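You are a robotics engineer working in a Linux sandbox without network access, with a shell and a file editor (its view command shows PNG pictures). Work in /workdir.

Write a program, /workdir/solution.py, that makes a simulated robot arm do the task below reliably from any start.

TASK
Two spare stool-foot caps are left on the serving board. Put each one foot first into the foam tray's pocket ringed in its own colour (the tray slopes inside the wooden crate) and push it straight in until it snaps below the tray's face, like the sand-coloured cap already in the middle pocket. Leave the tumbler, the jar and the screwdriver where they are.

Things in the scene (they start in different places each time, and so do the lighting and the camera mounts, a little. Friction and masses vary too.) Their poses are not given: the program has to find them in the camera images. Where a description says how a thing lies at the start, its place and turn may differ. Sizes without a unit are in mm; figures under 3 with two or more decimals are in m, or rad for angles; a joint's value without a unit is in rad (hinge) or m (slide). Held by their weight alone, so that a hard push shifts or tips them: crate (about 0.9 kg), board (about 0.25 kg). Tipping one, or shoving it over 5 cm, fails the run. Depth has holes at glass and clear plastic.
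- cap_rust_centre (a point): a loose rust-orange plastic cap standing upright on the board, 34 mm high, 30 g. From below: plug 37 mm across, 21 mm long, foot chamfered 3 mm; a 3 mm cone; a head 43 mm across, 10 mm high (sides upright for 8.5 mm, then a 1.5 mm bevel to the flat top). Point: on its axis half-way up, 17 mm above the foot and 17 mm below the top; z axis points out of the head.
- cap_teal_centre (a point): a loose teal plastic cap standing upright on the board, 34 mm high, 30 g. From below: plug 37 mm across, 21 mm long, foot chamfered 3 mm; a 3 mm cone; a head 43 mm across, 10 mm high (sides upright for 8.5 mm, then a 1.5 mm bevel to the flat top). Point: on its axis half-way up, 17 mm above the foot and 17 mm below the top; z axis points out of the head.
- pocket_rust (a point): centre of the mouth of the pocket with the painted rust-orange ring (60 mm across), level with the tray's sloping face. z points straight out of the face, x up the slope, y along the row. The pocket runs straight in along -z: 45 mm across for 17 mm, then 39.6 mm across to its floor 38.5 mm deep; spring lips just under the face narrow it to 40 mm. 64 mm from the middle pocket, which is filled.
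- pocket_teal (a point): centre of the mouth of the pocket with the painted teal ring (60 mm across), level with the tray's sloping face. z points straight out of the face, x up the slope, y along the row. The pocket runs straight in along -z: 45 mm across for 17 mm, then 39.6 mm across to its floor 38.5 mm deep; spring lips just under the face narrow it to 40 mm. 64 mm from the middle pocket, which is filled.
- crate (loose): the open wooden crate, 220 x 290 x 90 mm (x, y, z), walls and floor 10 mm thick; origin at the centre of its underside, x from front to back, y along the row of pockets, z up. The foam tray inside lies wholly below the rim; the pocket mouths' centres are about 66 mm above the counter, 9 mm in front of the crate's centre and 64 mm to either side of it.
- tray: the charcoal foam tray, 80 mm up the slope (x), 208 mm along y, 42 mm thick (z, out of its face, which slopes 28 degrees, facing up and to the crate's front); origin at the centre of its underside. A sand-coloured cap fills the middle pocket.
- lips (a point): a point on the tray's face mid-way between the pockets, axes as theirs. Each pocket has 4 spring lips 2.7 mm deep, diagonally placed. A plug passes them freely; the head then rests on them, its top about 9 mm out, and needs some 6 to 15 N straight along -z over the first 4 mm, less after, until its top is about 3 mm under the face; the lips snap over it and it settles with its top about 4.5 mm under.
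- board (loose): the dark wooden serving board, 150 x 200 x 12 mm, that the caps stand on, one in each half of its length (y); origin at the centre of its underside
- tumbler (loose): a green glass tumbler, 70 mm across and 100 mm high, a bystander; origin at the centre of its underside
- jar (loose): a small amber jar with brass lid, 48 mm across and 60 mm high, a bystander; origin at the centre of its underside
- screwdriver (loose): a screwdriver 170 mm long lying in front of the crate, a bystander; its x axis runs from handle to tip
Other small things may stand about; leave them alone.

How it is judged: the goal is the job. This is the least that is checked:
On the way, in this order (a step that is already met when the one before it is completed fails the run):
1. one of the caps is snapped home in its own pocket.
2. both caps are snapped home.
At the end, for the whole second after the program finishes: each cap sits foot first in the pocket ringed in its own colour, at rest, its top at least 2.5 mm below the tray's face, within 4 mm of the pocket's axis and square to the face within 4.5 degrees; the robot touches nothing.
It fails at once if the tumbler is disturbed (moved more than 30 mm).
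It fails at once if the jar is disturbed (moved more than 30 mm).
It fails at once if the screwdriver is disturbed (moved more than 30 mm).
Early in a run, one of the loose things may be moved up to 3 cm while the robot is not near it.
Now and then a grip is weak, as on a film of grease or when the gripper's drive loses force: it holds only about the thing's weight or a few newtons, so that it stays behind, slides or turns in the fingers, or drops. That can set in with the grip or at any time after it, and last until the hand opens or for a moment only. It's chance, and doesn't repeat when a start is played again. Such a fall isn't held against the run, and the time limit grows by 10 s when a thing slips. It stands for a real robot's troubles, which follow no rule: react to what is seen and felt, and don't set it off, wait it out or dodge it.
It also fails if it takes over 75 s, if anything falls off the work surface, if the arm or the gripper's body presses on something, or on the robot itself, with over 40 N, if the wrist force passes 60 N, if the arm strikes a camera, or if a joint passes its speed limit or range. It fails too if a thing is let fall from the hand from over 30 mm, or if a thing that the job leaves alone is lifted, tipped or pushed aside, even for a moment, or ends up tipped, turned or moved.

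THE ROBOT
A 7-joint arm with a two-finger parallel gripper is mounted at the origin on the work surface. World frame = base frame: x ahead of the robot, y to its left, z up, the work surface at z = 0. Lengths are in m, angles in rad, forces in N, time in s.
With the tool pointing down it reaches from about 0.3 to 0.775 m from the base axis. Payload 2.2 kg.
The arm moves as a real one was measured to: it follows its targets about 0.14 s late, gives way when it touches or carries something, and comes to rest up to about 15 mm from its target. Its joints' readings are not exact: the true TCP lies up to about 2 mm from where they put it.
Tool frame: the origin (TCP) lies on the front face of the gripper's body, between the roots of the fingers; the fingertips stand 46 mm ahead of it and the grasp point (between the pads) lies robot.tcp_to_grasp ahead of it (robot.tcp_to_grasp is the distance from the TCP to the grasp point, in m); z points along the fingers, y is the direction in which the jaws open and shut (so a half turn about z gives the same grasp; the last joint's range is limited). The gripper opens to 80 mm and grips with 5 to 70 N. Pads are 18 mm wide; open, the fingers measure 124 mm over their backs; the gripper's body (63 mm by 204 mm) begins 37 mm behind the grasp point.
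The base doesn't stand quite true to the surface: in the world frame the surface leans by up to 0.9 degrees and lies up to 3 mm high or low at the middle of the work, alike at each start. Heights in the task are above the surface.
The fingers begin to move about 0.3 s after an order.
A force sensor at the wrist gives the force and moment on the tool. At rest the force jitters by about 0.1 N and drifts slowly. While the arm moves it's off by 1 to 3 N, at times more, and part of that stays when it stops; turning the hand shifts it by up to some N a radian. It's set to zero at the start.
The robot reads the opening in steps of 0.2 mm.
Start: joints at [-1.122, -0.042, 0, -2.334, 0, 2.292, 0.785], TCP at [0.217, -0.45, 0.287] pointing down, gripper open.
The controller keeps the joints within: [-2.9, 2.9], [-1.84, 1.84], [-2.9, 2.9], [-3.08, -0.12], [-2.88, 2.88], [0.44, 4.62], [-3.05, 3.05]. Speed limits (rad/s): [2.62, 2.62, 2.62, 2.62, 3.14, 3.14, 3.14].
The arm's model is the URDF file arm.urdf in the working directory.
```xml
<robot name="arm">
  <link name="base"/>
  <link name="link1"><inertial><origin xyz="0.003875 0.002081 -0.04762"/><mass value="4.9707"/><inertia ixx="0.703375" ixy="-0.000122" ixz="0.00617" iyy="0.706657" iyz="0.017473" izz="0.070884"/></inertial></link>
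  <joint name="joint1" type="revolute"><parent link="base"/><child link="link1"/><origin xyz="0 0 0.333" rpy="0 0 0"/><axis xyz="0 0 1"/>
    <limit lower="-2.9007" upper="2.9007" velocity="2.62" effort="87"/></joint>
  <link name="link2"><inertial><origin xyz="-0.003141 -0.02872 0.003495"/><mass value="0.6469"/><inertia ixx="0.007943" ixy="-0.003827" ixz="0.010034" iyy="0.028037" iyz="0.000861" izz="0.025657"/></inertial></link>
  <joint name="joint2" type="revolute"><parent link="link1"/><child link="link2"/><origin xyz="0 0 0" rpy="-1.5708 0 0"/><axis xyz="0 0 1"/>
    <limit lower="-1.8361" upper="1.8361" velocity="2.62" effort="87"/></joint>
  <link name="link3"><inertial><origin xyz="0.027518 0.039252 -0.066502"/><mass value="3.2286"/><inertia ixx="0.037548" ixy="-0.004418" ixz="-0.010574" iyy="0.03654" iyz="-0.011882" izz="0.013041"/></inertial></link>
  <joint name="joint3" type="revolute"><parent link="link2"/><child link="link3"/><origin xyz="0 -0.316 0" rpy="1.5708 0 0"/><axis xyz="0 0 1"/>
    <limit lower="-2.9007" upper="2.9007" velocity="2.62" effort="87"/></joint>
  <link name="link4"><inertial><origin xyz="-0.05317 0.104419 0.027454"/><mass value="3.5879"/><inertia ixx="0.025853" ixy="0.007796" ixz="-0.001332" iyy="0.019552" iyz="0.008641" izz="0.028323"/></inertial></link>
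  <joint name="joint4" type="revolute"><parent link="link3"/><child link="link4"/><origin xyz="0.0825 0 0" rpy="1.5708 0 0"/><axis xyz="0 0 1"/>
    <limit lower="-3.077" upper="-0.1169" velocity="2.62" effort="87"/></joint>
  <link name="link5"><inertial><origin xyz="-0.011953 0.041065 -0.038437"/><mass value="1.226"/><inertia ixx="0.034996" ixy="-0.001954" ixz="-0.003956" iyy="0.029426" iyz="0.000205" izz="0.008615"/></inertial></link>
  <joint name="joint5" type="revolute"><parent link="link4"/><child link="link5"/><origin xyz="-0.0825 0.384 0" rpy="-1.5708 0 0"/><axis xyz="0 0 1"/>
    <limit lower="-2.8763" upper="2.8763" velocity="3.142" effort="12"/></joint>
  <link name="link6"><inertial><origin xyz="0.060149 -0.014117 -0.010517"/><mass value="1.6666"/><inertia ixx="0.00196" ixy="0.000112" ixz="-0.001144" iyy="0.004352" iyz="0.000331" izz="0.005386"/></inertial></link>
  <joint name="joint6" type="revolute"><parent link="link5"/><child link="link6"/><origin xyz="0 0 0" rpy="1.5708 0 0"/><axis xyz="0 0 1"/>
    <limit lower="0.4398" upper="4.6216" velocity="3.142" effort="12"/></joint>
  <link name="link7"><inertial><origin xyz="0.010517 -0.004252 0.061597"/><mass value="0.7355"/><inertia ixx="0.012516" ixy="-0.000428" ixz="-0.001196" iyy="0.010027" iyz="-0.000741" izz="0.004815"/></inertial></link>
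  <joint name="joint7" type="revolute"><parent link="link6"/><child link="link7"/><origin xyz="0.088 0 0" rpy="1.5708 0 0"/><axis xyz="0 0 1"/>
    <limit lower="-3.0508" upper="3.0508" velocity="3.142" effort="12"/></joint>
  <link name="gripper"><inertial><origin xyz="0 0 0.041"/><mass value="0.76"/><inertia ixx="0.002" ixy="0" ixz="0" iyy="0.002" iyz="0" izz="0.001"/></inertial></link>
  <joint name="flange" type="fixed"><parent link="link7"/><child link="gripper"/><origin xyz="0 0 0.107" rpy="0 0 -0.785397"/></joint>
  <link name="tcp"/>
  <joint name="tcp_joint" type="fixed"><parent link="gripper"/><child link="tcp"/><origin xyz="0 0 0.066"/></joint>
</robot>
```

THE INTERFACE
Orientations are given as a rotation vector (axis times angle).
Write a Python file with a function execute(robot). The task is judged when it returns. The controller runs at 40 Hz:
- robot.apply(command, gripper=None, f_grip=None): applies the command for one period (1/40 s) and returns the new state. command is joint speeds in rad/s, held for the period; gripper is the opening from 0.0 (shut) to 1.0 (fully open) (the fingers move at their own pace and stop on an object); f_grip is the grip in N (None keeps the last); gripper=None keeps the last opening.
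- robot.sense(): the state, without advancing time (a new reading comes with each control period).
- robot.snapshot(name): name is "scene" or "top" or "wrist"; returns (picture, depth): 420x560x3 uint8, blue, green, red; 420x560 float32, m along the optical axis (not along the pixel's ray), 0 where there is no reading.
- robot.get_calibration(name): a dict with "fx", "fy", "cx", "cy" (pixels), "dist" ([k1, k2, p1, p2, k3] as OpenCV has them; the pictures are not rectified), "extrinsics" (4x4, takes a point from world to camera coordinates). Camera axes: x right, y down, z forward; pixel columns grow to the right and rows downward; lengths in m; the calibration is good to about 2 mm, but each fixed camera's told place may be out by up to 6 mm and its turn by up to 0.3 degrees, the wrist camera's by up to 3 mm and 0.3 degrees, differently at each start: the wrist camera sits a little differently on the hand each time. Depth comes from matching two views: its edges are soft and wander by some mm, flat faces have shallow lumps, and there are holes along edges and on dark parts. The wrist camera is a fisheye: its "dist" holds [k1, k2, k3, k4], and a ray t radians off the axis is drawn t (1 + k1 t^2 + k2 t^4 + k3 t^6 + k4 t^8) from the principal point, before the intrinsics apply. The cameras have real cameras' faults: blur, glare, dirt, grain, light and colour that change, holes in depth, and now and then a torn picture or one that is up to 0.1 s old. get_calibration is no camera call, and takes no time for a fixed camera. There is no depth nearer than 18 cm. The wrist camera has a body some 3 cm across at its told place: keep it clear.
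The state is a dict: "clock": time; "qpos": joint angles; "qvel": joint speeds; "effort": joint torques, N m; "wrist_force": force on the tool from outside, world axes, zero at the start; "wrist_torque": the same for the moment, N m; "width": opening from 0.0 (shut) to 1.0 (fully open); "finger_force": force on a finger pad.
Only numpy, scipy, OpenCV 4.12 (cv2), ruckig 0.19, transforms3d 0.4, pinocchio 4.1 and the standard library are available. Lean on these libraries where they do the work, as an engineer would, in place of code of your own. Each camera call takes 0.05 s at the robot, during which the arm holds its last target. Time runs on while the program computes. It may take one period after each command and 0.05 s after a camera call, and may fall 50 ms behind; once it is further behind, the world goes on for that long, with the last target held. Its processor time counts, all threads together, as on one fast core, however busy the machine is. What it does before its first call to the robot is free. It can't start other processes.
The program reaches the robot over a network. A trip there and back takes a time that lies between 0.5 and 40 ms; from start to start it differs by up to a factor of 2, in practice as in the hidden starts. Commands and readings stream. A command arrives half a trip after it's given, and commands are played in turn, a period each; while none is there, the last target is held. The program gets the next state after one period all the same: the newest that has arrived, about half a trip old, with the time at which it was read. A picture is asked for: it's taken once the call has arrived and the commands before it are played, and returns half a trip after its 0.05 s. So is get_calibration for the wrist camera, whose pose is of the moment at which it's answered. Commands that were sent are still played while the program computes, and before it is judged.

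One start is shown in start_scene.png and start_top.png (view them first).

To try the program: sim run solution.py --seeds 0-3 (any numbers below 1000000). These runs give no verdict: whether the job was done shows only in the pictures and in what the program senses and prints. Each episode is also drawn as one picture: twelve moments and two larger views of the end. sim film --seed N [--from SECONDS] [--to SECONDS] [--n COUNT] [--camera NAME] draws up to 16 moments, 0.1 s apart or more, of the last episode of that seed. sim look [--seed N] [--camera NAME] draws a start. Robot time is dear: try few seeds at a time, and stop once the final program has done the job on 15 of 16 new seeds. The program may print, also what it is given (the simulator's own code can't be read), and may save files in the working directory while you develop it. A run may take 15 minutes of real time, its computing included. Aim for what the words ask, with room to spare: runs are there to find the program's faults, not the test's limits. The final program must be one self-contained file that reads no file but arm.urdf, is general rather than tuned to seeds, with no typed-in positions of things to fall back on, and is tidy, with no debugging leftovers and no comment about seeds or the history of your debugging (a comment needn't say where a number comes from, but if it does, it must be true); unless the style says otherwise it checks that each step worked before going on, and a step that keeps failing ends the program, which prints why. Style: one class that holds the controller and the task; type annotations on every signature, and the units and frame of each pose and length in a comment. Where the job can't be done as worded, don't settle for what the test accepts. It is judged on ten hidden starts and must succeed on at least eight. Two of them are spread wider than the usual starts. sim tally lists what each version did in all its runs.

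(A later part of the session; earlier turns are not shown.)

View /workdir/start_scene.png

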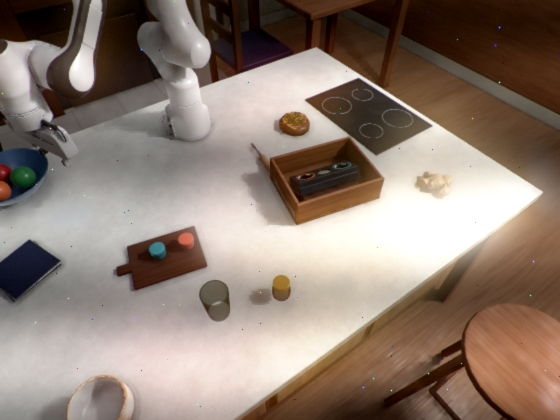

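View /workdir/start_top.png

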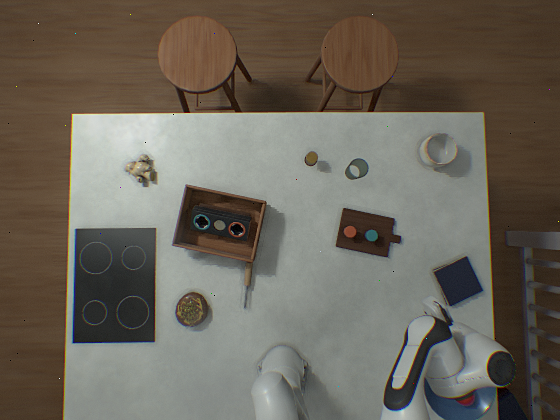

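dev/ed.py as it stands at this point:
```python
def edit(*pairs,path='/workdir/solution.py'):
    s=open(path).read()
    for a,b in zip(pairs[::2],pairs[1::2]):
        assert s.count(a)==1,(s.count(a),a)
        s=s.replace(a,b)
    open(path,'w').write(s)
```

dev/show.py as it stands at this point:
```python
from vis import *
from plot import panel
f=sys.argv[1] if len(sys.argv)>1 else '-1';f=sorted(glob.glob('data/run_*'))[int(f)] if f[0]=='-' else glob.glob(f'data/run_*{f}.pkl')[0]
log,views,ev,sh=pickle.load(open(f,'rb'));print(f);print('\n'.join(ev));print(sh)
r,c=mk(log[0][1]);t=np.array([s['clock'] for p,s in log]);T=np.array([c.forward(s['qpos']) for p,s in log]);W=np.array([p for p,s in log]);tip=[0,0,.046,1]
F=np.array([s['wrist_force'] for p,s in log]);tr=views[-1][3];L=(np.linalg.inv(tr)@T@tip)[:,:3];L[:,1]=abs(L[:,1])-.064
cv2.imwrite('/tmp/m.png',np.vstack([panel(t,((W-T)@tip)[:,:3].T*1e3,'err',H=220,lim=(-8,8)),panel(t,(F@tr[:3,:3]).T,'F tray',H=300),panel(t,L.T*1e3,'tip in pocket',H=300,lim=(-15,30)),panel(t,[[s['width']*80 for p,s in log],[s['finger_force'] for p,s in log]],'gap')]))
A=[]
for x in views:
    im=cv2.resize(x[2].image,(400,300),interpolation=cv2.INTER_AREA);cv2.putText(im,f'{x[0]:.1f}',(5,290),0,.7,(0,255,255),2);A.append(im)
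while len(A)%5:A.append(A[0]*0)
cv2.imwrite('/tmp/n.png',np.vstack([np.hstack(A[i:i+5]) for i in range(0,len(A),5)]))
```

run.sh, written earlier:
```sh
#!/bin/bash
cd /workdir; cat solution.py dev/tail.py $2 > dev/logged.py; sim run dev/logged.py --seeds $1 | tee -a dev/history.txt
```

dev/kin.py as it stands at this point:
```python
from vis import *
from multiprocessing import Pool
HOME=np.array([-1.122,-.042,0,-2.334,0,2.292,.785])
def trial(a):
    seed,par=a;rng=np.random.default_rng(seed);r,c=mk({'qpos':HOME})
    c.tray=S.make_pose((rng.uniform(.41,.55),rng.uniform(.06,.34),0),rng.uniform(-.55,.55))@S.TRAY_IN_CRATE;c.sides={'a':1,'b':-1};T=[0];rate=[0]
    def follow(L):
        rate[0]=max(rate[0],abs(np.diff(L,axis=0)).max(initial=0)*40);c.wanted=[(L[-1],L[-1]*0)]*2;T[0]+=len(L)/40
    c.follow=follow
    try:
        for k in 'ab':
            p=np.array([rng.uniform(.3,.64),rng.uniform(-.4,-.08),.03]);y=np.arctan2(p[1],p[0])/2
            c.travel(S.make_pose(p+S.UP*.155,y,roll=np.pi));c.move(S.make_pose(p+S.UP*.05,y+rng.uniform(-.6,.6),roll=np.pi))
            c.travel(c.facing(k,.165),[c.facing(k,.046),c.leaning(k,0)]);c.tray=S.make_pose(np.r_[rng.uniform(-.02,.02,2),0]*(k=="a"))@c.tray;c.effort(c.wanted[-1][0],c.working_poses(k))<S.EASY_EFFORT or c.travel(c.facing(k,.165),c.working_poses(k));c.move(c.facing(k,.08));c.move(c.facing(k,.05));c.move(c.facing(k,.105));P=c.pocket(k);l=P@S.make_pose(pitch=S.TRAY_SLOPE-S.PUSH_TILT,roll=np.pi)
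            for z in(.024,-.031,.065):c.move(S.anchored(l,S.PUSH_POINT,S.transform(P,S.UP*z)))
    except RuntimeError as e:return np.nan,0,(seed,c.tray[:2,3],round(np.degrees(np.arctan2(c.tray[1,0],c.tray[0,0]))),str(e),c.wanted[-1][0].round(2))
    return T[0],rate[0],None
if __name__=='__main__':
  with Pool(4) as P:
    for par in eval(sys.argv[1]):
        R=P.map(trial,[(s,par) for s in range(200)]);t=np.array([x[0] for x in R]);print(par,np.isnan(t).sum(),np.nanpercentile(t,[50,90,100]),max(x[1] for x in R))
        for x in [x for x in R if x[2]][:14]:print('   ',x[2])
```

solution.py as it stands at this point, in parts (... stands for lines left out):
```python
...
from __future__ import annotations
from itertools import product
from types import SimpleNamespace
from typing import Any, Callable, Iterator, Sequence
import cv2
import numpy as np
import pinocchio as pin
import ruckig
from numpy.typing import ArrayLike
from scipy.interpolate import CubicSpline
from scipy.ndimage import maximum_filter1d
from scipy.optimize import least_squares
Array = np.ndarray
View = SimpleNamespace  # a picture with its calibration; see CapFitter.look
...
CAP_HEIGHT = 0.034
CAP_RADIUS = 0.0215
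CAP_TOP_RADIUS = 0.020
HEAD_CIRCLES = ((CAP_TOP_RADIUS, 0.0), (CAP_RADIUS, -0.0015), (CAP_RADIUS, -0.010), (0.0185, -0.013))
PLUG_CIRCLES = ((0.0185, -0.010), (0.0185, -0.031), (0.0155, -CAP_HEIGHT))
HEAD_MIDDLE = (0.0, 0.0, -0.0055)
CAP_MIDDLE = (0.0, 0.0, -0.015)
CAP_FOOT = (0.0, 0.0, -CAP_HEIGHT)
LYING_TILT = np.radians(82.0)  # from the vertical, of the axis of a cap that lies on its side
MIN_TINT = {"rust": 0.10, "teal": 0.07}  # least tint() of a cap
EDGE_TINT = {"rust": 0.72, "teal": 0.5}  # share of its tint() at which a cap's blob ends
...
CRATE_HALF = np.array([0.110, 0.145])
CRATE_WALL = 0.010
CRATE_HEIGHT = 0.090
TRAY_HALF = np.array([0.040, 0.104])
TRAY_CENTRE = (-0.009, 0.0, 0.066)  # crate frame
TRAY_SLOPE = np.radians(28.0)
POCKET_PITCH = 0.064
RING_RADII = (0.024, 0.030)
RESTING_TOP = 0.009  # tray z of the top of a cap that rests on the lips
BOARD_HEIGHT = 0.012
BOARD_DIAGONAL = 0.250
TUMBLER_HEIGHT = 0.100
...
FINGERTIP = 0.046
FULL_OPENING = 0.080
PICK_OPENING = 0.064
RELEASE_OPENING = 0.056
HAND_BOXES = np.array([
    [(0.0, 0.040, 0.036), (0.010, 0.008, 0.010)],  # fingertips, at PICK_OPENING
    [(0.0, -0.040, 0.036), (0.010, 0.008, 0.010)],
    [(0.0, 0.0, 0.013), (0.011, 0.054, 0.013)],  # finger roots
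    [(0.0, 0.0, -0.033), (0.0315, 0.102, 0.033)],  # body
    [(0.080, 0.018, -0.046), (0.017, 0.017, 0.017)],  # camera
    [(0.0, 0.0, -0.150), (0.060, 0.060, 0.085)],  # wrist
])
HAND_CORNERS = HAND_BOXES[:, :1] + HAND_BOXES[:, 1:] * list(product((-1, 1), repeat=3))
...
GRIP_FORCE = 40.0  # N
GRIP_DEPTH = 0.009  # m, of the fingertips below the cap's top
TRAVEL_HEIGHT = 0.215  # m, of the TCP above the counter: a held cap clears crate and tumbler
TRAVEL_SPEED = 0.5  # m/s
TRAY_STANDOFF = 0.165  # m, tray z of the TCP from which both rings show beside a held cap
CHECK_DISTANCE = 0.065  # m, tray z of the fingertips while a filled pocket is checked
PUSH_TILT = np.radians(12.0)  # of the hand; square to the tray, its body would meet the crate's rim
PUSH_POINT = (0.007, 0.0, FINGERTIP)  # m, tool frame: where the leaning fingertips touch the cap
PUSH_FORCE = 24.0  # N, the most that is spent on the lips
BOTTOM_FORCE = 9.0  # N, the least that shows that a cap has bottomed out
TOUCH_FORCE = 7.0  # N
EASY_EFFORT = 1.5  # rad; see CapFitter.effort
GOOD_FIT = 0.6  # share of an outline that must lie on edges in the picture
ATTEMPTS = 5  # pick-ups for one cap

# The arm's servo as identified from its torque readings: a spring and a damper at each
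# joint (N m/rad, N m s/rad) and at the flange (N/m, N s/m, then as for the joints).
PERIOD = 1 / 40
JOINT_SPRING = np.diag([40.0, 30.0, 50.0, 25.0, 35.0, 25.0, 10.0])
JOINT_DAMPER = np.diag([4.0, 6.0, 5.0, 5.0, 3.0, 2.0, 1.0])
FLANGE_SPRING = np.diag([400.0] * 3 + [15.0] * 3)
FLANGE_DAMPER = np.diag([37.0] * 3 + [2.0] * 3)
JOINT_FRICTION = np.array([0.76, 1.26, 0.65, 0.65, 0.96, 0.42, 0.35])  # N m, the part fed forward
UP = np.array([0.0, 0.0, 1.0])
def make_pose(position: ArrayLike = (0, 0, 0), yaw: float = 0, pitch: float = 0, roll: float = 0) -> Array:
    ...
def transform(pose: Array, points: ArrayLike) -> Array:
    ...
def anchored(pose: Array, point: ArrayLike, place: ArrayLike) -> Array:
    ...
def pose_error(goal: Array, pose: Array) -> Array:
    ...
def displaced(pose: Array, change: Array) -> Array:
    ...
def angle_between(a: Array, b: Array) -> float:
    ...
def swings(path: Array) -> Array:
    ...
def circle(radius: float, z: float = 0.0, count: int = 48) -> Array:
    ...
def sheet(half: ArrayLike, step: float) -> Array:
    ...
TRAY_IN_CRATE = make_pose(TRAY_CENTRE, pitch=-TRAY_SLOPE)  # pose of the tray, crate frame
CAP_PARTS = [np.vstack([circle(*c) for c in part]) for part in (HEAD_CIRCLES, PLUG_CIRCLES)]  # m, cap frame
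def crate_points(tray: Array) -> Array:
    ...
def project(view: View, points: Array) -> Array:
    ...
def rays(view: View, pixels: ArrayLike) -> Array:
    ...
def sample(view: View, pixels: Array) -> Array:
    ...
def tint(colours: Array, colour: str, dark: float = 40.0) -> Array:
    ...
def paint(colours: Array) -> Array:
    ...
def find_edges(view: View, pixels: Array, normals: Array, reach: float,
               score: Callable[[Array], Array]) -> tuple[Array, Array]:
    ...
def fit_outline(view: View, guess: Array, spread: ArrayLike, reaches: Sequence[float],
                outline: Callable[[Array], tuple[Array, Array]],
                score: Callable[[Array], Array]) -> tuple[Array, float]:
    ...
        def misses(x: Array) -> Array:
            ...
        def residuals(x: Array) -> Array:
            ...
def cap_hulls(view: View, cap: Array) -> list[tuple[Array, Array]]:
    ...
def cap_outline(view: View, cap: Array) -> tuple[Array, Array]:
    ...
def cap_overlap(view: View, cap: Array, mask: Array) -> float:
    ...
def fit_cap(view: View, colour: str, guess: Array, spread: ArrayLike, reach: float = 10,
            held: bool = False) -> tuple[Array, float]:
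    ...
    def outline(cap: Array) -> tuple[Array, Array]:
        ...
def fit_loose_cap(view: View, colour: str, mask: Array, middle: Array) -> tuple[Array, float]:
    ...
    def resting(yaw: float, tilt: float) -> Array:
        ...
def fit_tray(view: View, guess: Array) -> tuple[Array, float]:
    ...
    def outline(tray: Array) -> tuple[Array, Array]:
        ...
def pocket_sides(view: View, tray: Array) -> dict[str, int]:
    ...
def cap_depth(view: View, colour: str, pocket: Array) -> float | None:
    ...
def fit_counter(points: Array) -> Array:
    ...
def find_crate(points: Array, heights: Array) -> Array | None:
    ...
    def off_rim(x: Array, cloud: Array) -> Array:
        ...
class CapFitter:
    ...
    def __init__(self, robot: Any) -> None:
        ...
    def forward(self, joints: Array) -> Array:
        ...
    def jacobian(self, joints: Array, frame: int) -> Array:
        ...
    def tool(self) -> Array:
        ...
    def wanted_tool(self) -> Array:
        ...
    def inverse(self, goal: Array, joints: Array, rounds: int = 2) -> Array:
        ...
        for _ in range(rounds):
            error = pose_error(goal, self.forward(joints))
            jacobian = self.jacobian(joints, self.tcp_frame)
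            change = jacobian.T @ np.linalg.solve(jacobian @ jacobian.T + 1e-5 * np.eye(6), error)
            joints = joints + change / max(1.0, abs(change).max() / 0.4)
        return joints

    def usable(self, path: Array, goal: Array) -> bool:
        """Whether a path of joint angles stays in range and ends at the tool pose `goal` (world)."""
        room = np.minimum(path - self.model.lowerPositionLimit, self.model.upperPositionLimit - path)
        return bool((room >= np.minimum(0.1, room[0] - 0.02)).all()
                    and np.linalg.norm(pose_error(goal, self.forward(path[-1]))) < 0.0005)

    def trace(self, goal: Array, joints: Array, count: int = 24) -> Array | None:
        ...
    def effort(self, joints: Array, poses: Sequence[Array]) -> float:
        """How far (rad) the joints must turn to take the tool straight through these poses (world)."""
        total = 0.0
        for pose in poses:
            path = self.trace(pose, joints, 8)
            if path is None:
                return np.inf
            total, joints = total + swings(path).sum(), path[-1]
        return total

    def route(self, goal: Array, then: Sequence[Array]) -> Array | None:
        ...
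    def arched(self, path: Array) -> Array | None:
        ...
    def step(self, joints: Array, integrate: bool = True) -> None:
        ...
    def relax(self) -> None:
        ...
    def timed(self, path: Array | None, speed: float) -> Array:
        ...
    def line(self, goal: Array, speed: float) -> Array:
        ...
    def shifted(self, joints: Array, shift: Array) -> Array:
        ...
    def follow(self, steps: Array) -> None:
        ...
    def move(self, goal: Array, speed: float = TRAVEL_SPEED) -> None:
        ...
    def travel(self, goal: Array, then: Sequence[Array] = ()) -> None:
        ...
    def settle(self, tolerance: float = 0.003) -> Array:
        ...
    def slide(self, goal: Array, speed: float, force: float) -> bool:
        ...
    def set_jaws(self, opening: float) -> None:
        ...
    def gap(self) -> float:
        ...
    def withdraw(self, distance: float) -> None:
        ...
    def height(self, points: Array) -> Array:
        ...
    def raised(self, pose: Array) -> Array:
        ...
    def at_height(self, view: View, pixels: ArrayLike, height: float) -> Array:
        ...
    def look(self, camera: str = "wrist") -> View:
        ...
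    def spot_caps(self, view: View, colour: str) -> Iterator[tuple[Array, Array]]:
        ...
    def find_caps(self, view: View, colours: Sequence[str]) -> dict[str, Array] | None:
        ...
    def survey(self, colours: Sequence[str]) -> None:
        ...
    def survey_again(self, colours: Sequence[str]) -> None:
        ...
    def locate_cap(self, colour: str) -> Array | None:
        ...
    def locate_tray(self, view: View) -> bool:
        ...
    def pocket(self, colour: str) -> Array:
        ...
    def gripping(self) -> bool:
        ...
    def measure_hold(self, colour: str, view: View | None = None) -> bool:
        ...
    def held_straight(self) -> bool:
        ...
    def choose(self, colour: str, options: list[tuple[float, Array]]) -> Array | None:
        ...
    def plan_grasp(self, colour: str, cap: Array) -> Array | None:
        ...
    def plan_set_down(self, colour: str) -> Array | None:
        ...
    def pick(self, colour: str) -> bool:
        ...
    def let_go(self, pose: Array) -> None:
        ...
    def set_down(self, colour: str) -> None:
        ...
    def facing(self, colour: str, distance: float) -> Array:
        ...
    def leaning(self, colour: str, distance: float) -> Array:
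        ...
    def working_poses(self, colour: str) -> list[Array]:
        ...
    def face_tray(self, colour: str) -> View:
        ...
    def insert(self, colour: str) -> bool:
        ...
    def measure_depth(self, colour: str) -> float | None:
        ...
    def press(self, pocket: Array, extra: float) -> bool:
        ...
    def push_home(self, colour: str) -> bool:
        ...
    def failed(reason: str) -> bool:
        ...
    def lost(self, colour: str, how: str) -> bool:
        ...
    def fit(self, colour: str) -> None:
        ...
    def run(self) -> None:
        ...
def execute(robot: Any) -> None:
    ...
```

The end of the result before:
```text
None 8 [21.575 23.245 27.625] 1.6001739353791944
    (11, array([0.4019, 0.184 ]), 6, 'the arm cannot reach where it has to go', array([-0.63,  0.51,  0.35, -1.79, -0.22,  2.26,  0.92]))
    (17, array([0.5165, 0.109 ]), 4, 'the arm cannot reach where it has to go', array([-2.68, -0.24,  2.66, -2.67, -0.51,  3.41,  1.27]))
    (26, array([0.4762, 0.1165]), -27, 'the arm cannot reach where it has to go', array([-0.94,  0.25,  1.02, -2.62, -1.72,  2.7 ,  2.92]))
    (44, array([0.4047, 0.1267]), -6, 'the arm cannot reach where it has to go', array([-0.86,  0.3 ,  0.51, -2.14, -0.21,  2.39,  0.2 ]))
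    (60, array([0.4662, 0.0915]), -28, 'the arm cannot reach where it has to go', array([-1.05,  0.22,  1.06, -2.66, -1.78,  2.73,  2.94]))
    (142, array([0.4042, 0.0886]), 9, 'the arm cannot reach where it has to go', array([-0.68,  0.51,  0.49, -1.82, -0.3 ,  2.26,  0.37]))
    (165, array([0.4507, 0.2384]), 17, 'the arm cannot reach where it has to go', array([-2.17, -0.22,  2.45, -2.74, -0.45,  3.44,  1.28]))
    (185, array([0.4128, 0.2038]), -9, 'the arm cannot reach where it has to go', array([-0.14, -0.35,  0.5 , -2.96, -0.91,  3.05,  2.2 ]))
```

```bash
cd /workdir; cat > dev/k2.py <<'E'
from kin import *
C=S.CapFitter;t0=C.timed;e0=C.effort
def timed(s,p,v):
    print('  move',None if p is None else (p[-1].round(2),S.swings(p).sum().round(2)));return t0(s,p,v)
def eff(s,j,p):
    r=e0(s,j,p)
    if p:print('       cand',j.round(2),round(r,2))
    return r
C.timed=timed;C.effort=eff
for k in(17,26):print(k);trial((k,None))
E
python3 dev/k2.py
```

```text
17
  move (array([-0.92,  0.26,  0.25, -2.26, -0.11,  2.51,  0.53]), np.float64(0.3))
  move (array([-0.84,  0.5 ,  0.16, -2.24, -0.19,  2.72,  0.73]), np.float64(0.25))
  move (array([-0.9 ,  0.19,  0.24, -2.25, -0.07,  2.44,  0.64]), np.float64(0.32))
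       cand [-1.25 -0.17  1.6  -2.73 -0.23  3.2   1.35] inf
       cand [ 0.54  0.02 -0.33 -2.61 -1.16  3.07  2.07] inf
       cand [ 0.22  0.02 -0.01 -2.61 -1.17  3.07  2.08] 1.9
       cand [ 0.36  0.2   0.23 -2.28  2.23  3.5  -1.02] 1.92
       cand [ 1.6   0.07 -1.38 -2.64 -1.01  3.12  1.96] 1.7
       cand [ 1.08  0.03 -0.87 -2.62 -1.13  3.09  2.05] 1.69
       cand [ 1.9   0.32 -1.31 -2.62  1.1   3.09  0.3 ] 2.08
       cand [-0.38  0.02  0.59 -2.6  -1.2   3.06  2.1 ] 1.49
       cand [-0.66  0.03  0.87 -2.6  -1.22  3.05  2.12] 1.38
       cand [ 0.1   0.22  0.52 -2.32  2.07  3.53 -0.87] 2.01
  move (array([-0.38,  0.02,  0.59, -2.6 , -1.2 ,  3.06,  2.1 ]), np.float64(1.46))
       cand [-0.38  0.02  0.59 -2.6  -1.2   3.06  2.1 ] 1.48
  move (array([-0.31,  0.37,  0.52, -2.36, -1.76,  2.92,  2.56]), np.float64(0.56))
  move (array([-0.3 ,  0.48,  0.51, -2.28, -1.85,  2.89,  2.62]), np.float64(0.11))
  move (array([-0.33,  0.28,  0.53, -2.42, -1.66,  2.96,  2.49]), np.float64(0.21))
  move (array([-0.47,  0.44,  0.71, -2.37, -0.97,  2.78,  1.79]), np.float64(0.7))
  move (array([-0.35,  0.6 ,  0.57, -2.24, -1.12,  2.79,  1.89]), np.float64(0.17))
  move (array([-0.61,  0.29,  0.87, -2.47, -0.79,  2.78,  1.67]), np.float64(0.36))
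  move (array([-0.84,  0.13,  1.15, -2.5 , -0.43,  2.73,  1.4 ]), np.float64(0.36))
  move (array([-0.94,  0.63,  0.37, -1.68, -0.28,  2.26,  0.64]), np.float64(0.82))
  move (array([-0.85,  0.81,  0.26, -1.66, -0.29,  2.43,  0.94]), np.float64(0.3))
  move (array([-0.9 ,  0.58,  0.32, -1.68, -0.22,  2.22,  0.9 ]), np.float64(0.24))
       cand [-0.62 -0.03  0.87 -2.76  0.72  3.25  0.24] 1.79
       cand [-0.32 -0.04  0.43 -2.81  0.05  3.26  0.78] 1.68
       cand [-0.06 -0.02 -0.04 -2.73 -0.91  3.23  1.55] inf
       cand [-0.32 -0.03  0.52 -2.79  0.49  3.26  0.43] 1.45
       cand [ 0.56 -0.01 -0.66 -2.72 -0.98  3.23  1.61] inf
       cand [ 0.81 -0.02 -0.92 -2.71 -1.01  3.22  1.64] 1.58
       cand [-0.27 -0.03  0.46 -2.8   0.38  3.26  0.53] 1.56
       cand [-0.34 -0.03  0.56 -2.78  0.52  3.26  0.41] 1.47
       cand [-0.54 -0.03  0.49 -2.76 -0.68  3.25  1.36] 2.2
       cand [-0.69 -0.03  0.95 -2.75  0.76  3.25  0.22] 1.9
  move (array([-0.32, -0.03,  0.52, -2.79,  0.49,  3.26,  0.43]), np.float64(1.11))
       cand [-0.32 -0.03  0.52 -2.79  0.49  3.26  0.43] 1.45
  move (array([-2.71, -0.34,  2.7 , -2.62, -0.51,  3.46,  1.29]), np.float64(2.49))
  move (array([-2.74, -0.45,  2.73, -2.55, -0.5 ,  3.5 ,  1.31]), np.float64(0.11))
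  move (array([-2.68, -0.24,  2.66, -2.67, -0.51,  3.41,  1.27]), np.float64(0.21))
  move None
26
  move (array([-0.62,  0.32,  0.37, -2.18, -0.18,  2.47,  0.79]), np.float64(0.5))
  move (array([-0.56,  0.56,  0.28, -2.15, -0.32,  2.67,  0.83]), np.float64(0.24))
  move (array([-0.65,  0.26,  0.4 , -2.17, -0.15,  2.41,  0.71]), np.float64(0.3))
       cand [-0.17  0.05  0.65 -2.5  -0.99  2.63  2.6 ] 0.97
       cand [ 0.78  0.04 -0.29 -2.51 -0.94  2.66  2.57] 1.04
       cand [ 0.41  0.04  0.07 -2.51 -0.96  2.65  2.58] 0.99
       cand [ 1.98  0.29 -1.46 -2.57 -0.43  2.83  2.22] 1.22
       cand [ 1.81  0.14 -1.33 -2.53 -0.76  2.75  2.45] 1.14
       cand [ 1.22  0.05 -0.74 -2.51 -0.91  2.68  2.55] 1.02
       cand [ 2.08  0.64 -1.42 -2.56  0.56  2.81  1.5 ] 0.9
       cand [-0.09  0.05  0.58 -2.5  -0.99  2.63  2.6 ] 0.97
       cand [-0.44  0.07  0.92 -2.5  -1.02  2.61  2.62] 0.95
       cand [ 0.55  0.04 -0.07 -2.51 -0.95  2.65  2.58] 1.0
  move (array([ 0.41,  0.04,  0.07, -2.51, -0.96,  2.65,  2.58]), np.float64(1.88))
       cand [ 0.41  0.04  0.07 -2.51 -0.96  2.65  2.58] 1.02
  move (array([ 0.37,  0.29, -0.03, -2.38, -1.25,  2.78,  2.78]), np.float64(0.29))
  move (array([ 0.37,  0.38, -0.05, -2.32, -1.33,  2.81,  2.84]), np.float64(0.09))
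  move (array([ 0.37,  0.22, -0.  , -2.43, -1.17,  2.75,  2.71]), np.float64(0.17))
  move (array([ 0.15,  0.32,  0.18, -2.38, -0.62,  2.78,  2.15]), np.float64(0.56))
  move (array([ 0.18,  0.48,  0.1 , -2.29, -0.71,  2.85,  2.2 ]), np.float64(0.16))
  move (array([ 0.14,  0.2 ,  0.24, -2.44, -0.52,  2.72,  2.1 ]), np.float64(0.28))
  move (array([ 0.12,  0.08,  0.28, -2.44, -0.38,  2.63,  1.98]), np.float64(0.15))
  move (array([-0.75,  0.39,  0.14, -2.04, -0.08,  2.43,  0.54]), np.float64(1.44))
  move (array([-0.73,  0.61,  0.11, -2.02, -0.13,  2.62,  0.56]), np.float64(0.22))
  move (array([-0.76,  0.34,  0.15, -2.03, -0.07,  2.36,  0.52]), np.float64(0.28))
       cand [-0.68 -0.39  1.01 -2.92 -0.28  3.04  1.89] 1.98
       cand [ 0.31 -0.21 -0.13 -2.81 -1.18  2.8   2.53] inf
       cand [ 0.2  -0.21 -0.02 -2.82 -1.15  2.82  2.51] inf
       cand [-0.79 -0.49  1.33 -2.9   0.53  3.02  1.32] 1.57
       cand [ 1.17 -0.37 -0.99 -2.79 -1.4   2.55  2.64] inf
       cand [ 1.05 -0.31 -0.87 -2.79 -1.36  2.61  2.63] inf
       cand [ 2.27  0.66 -1.64 -2.84  1.02  2.9   0.96] 1.81
       cand [-0.64 -0.36  0.93 -2.9  -0.47  3.03  2.03] inf
       cand [-0.5  -0.29  0.72 -2.87 -0.79  2.97  2.26] 1.65
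       cand [-0.84 -0.55  1.42 -2.87  0.77  2.98  1.14] 1.58
  move (array([-0.5 , -0.29,  0.72, -2.87, -0.79,  2.97,  2.26]), np.float64(1.74))
       cand [-0.5  -0.29  0.72 -2.87 -0.79  2.97  2.26] 1.65
       cand [-0.5  -0.29  0.72 -2.87 -0.79  2.97  2.26] 1.65
       cand [-0.5  -0.29  0.72 -2.87 -0.79  2.97  2.26] 1.65
       cand [ 0.31 -0.21 -0.13 -2.81 -1.18  2.8   2.53] inf
       cand [ 0.2  -0.21 -0.02 -2.82 -1.15  2.82  2.51] inf
       cand [-0.79 -0.49  1.33 -2.9   0.53  3.02  1.32] 1.57
       cand [ 1.17 -0.37 -0.99 -2.79 -1.4   2.55  2.64] inf
       cand [ 1.05 -0.31 -0.87 -2.79 -1.36  2.61  2.63] inf
       cand [-0.64 -0.36  0.93 -2.9  -0.47  3.03  2.03] inf
       cand [-0.5  -0.29  0.72 -2.87 -0.79  2.97  2.26] 1.65
       cand [-0.84 -0.55  1.42 -2.87  0.77  2.98  1.14] 1.58
  move (array([-0.5 , -0.29,  0.72, -2.87, -0.79,  2.97,  2.26]), np.float64(0.0))
  move (array([-0.94,  0.25,  1.02, -2.62, -1.72,  2.7 ,  2.92]), np.float64(0.96))
  move None
```

```bash
cd /workdir/dev; python3 - <<'E'
from ed import edit
edit('''        """How far (rad) the joints must turn to take the tool straight through these poses (world)."""
''','''        """How far (rad) the joints must turn to take the tool straight through these poses (world).

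        Coming close to a singularity or to the end of a joint's range counts extra.
        """
''','''            total, joints = total + swings(path).sum(), path[-1]
''','''            weakest = np.linalg.svd([self.jacobian(q, self.tcp_frame) for q in path], compute_uv=False).min()
            total += swings(path).sum() + 0.01 / (weakest + 1e-6) + 3 * max(0.0, 0.25 - self.room(path).min())
            joints = path[-1]
''','''        room = np.minimum(path - self.model.lowerPositionLimit, self.model.upperPositionLimit - path)
''','''        room = self.room(path)
''','''    def usable(''','''    def room(self, path: Array) -> Array:
        """How far (rad) each of these joint angles is from the nearer end of its range."""
        return np.minimum(path - self.model.lowerPositionLimit, self.model.upperPositionLimit - path)

    def usable(''','np.minimum(0.1, room[0]','np.minimum(0.07, room[0]','EASY_EFFORT = 1.5','EASY_EFFORT = 2.0')
E
cd ..; OMP_NUM_THREADS=1 python3 dev/kin.py "[None]"; sed -i 's/rng.uniform(.41,.55)/rng.uniform(.46,.73)/;s/rng.uniform(-.4,-.08)/rng.uniform(-.48,-.06)/;s/range(200)/range(400)/' dev/kin.py;  OMP_NUM_THREADS=1 python3 dev/kin.py "[None]"; dev/run.sh 11-13 dev/drop.py
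```

```text
None 2 [21.6875 23.35   25.75  ] 1.6001739353791944
    (17, array([0.5165, 0.109 ]), 4, 'the arm cannot reach where it has to go', array([-2.68, -0.24,  2.66, -2.67, -0.51,  3.41,  1.27]))
    (44, array([0.4047, 0.1267]), -6, 'the arm cannot reach where it has to go', array([-0.86,  0.3 ,  0.51, -2.14, -0.21,  2.39,  0.2 ]))
None 1 [20.8   21.875 26.3  ] 1.5021716331246626
    (118, array([0.7095, 0.3418]), -14, 'the arm cannot reach where it has to go', array([ 0.39,  1.15,  0.3 , -0.93, -0.5 ,  2.16,  1.79]))
seed 11: ran (15.38 s, 0.46 s of it while the program computed)
  peaks (forces smoothed over 0.04 s; joint_speed as a share of its limit): {'wrist_N': 2.05, 'joint_speed': 0.54}
  printed:
    the teal cap slipped out of the fingers
    stopped: there is no room to grip the teal cap where it lies
    log data/run_1799220776.144.pkl end 14.0833
seed 12: ran (40.86 s, 3.24 s of it while the program computed)
  peaks (forces smoothed over 0.04 s; joint_speed as a share of its limit): {'wrist_N': 1.96, 'joint_speed': 0.43}
  printed:
    the teal cap slipped out of the fingers
    cannot make out how the teal cap lies
    cannot make out how the teal cap lies
    cannot make out how the teal cap lies
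    cannot make out how the teal cap lies
    stopped: the teal cap is not home after 5 attempts
    log data/run_1799220811.191.pkl end 39.5083
seed 13: ran (15.57 s, 0.36 s of it while the program computed)
  peaks (forces smoothed over 0.04 s; joint_speed as a share of its limit): {'wrist_N': 1.89, 'joint_speed': 0.46}
  printed:
    the teal cap slipped out of the fingers
    stopped: there is no room to grip the teal cap where it lies
    log data/run_1799220777.688.pkl end 14.2667
seed 11 drawn, picture: /workdir/pics/film_19_11.png
seed 12 drawn, picture: /workdir/pics/film_19_12.png
seed 13 drawn, picture: /workdir/pics/film_19_13.png
3 run
```

```bash
cd /workdir; for i in 3 2 1; do python3 dev/show.py -$i | head -12| cut -c1-300; cp /tmp/n.png /tmp/n$i.png; done; python3 -c "
import cv2,numpy as np
cv2.imwrite('/tmp/m.png',np.vstack([cv2.imread(f'/tmp/n{i}.png')[:600] for i in (3,2,1)]))"
```

View /tmp/m.png

```text
data/run_1799220776.144.pkl
0.2 survey ([668.3, 98.0, 64.5], -14.3, {'rust': [440.4, -441.3, 33.3], 'teal': [447.7, -354.6, 33.7]})
1.8 locate_cap ([449.0, -350.3, 45.1], [-0.6, -1.0, 1000.0])
5.0 slide (False, 'tip in tray', [-99.2, -493.4, 22.5], 'left', [-0.1, 0.1, 0.1])
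6.4 measure_hold (True, [0.3, 0.3, 36.3], [10.3, -0.6], 41.5, 0.98)
9.6 locate_tray (True, [662.8, 125.9, 60.7], 1.0)
9.6 measure_hold (False, [0.3, 0.3, 36.3], [10.3, -0.6], 0.5, 1.0)
12.2 survey ([660.5, 123.7, 64.3], -14.0, {'rust': [440.4, -441.3, 33.3], 'teal': [494.0, -430.9, 30.6]})
13.8 locate_cap ([495.0, -430.1, 12.5], [-7.8, -9.1, -999.9])
[0.81, 0.51, 0.42, 0.38, 0.43, 0.47, 0.36, 0.96, 0.98, 1.0, 0.52, 0.93, 0.34, 0.43, 0.44, 0.36, 0.25]
data/run_1799220777.688.pkl
0.2 survey ([580.3, 107.9, 66.6], -9.4, {'rust': [478.8, -383.9, 33.5], 'teal': [464.3, -262.0, 32.5]})
1.9 locate_cap ([459.1, -263.1, 47.8], [-2.8, 5.3, 1000.0])
4.5 slide (False, 'tip in tray', [-64.9, -385.2, 2.9], 'left', [-0.2, 0.1, 0.1])
5.9 measure_hold (True, [-0.4, 1.2, 36.6], [7.0, -2.5], 41.5, 1.0)
8.7 locate_tray (True, [567.7, 79.2, 65.9], 1.0)
8.7 measure_hold (False, [-0.4, 1.2, 36.6], [7.0, -2.5], 0.5, 1.0)
11.3 survey ([574.5, 80.3, 67.1], -9.3, {'rust': [478.8, -383.9, 33.5], 'teal': [602.4, -292.9, 21.3]})
14.0 locate_cap ([595.6, -294.6, -1.2], [4.9, 5.0, -1000.0])
[0.88, 0.55, 0.82, 1.0, 1.0, 0.45, 0.81, 0.47, 0.4, 0.28, 0.35, 0.41]
data/run_1799220811.191.pkl
0.2 survey ([516.2, 231.9, 63.8], 10.7, {'rust': [545.8, -177.1, 27.9], 'teal': [503.6, -101.5, 24.7]})
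2.2 locate_cap ([501.9, -102.5, 45.5], [0.4, -2.1, 1000.0])
4.9 slide (False, 'tip in tray', [-78.4, -326.0, 11.6], 'left', [-0.3, 0.1, 0.2])
6.3 measure_hold (True, [-0.4, -0.4, 36.3], [-1.7, -1.8], 41.5, 0.98)
9.0 locate_tray (True, [499.8, 242.4, 65.0], 1.0)
9.0 measure_hold (False, [-0.4, -0.4, 36.3], [-1.7, -1.8], 0.5, 1.0)
11.7 survey ([503.4, 242.0, 63.6], 10.6, {'rust': [545.8, -177.1, 27.9], 'teal': [529.1, -132.6, 25.7]})
14.8 locate_cap None
16.8 survey ([503.8, 241.2, 63.8], 10.3, {'rust': [545.8, -177.1, 27.9], 'teal': [529.1, -132.4, 27.7]})
20.0 locate_cap None
21.3 locate_cap None
```

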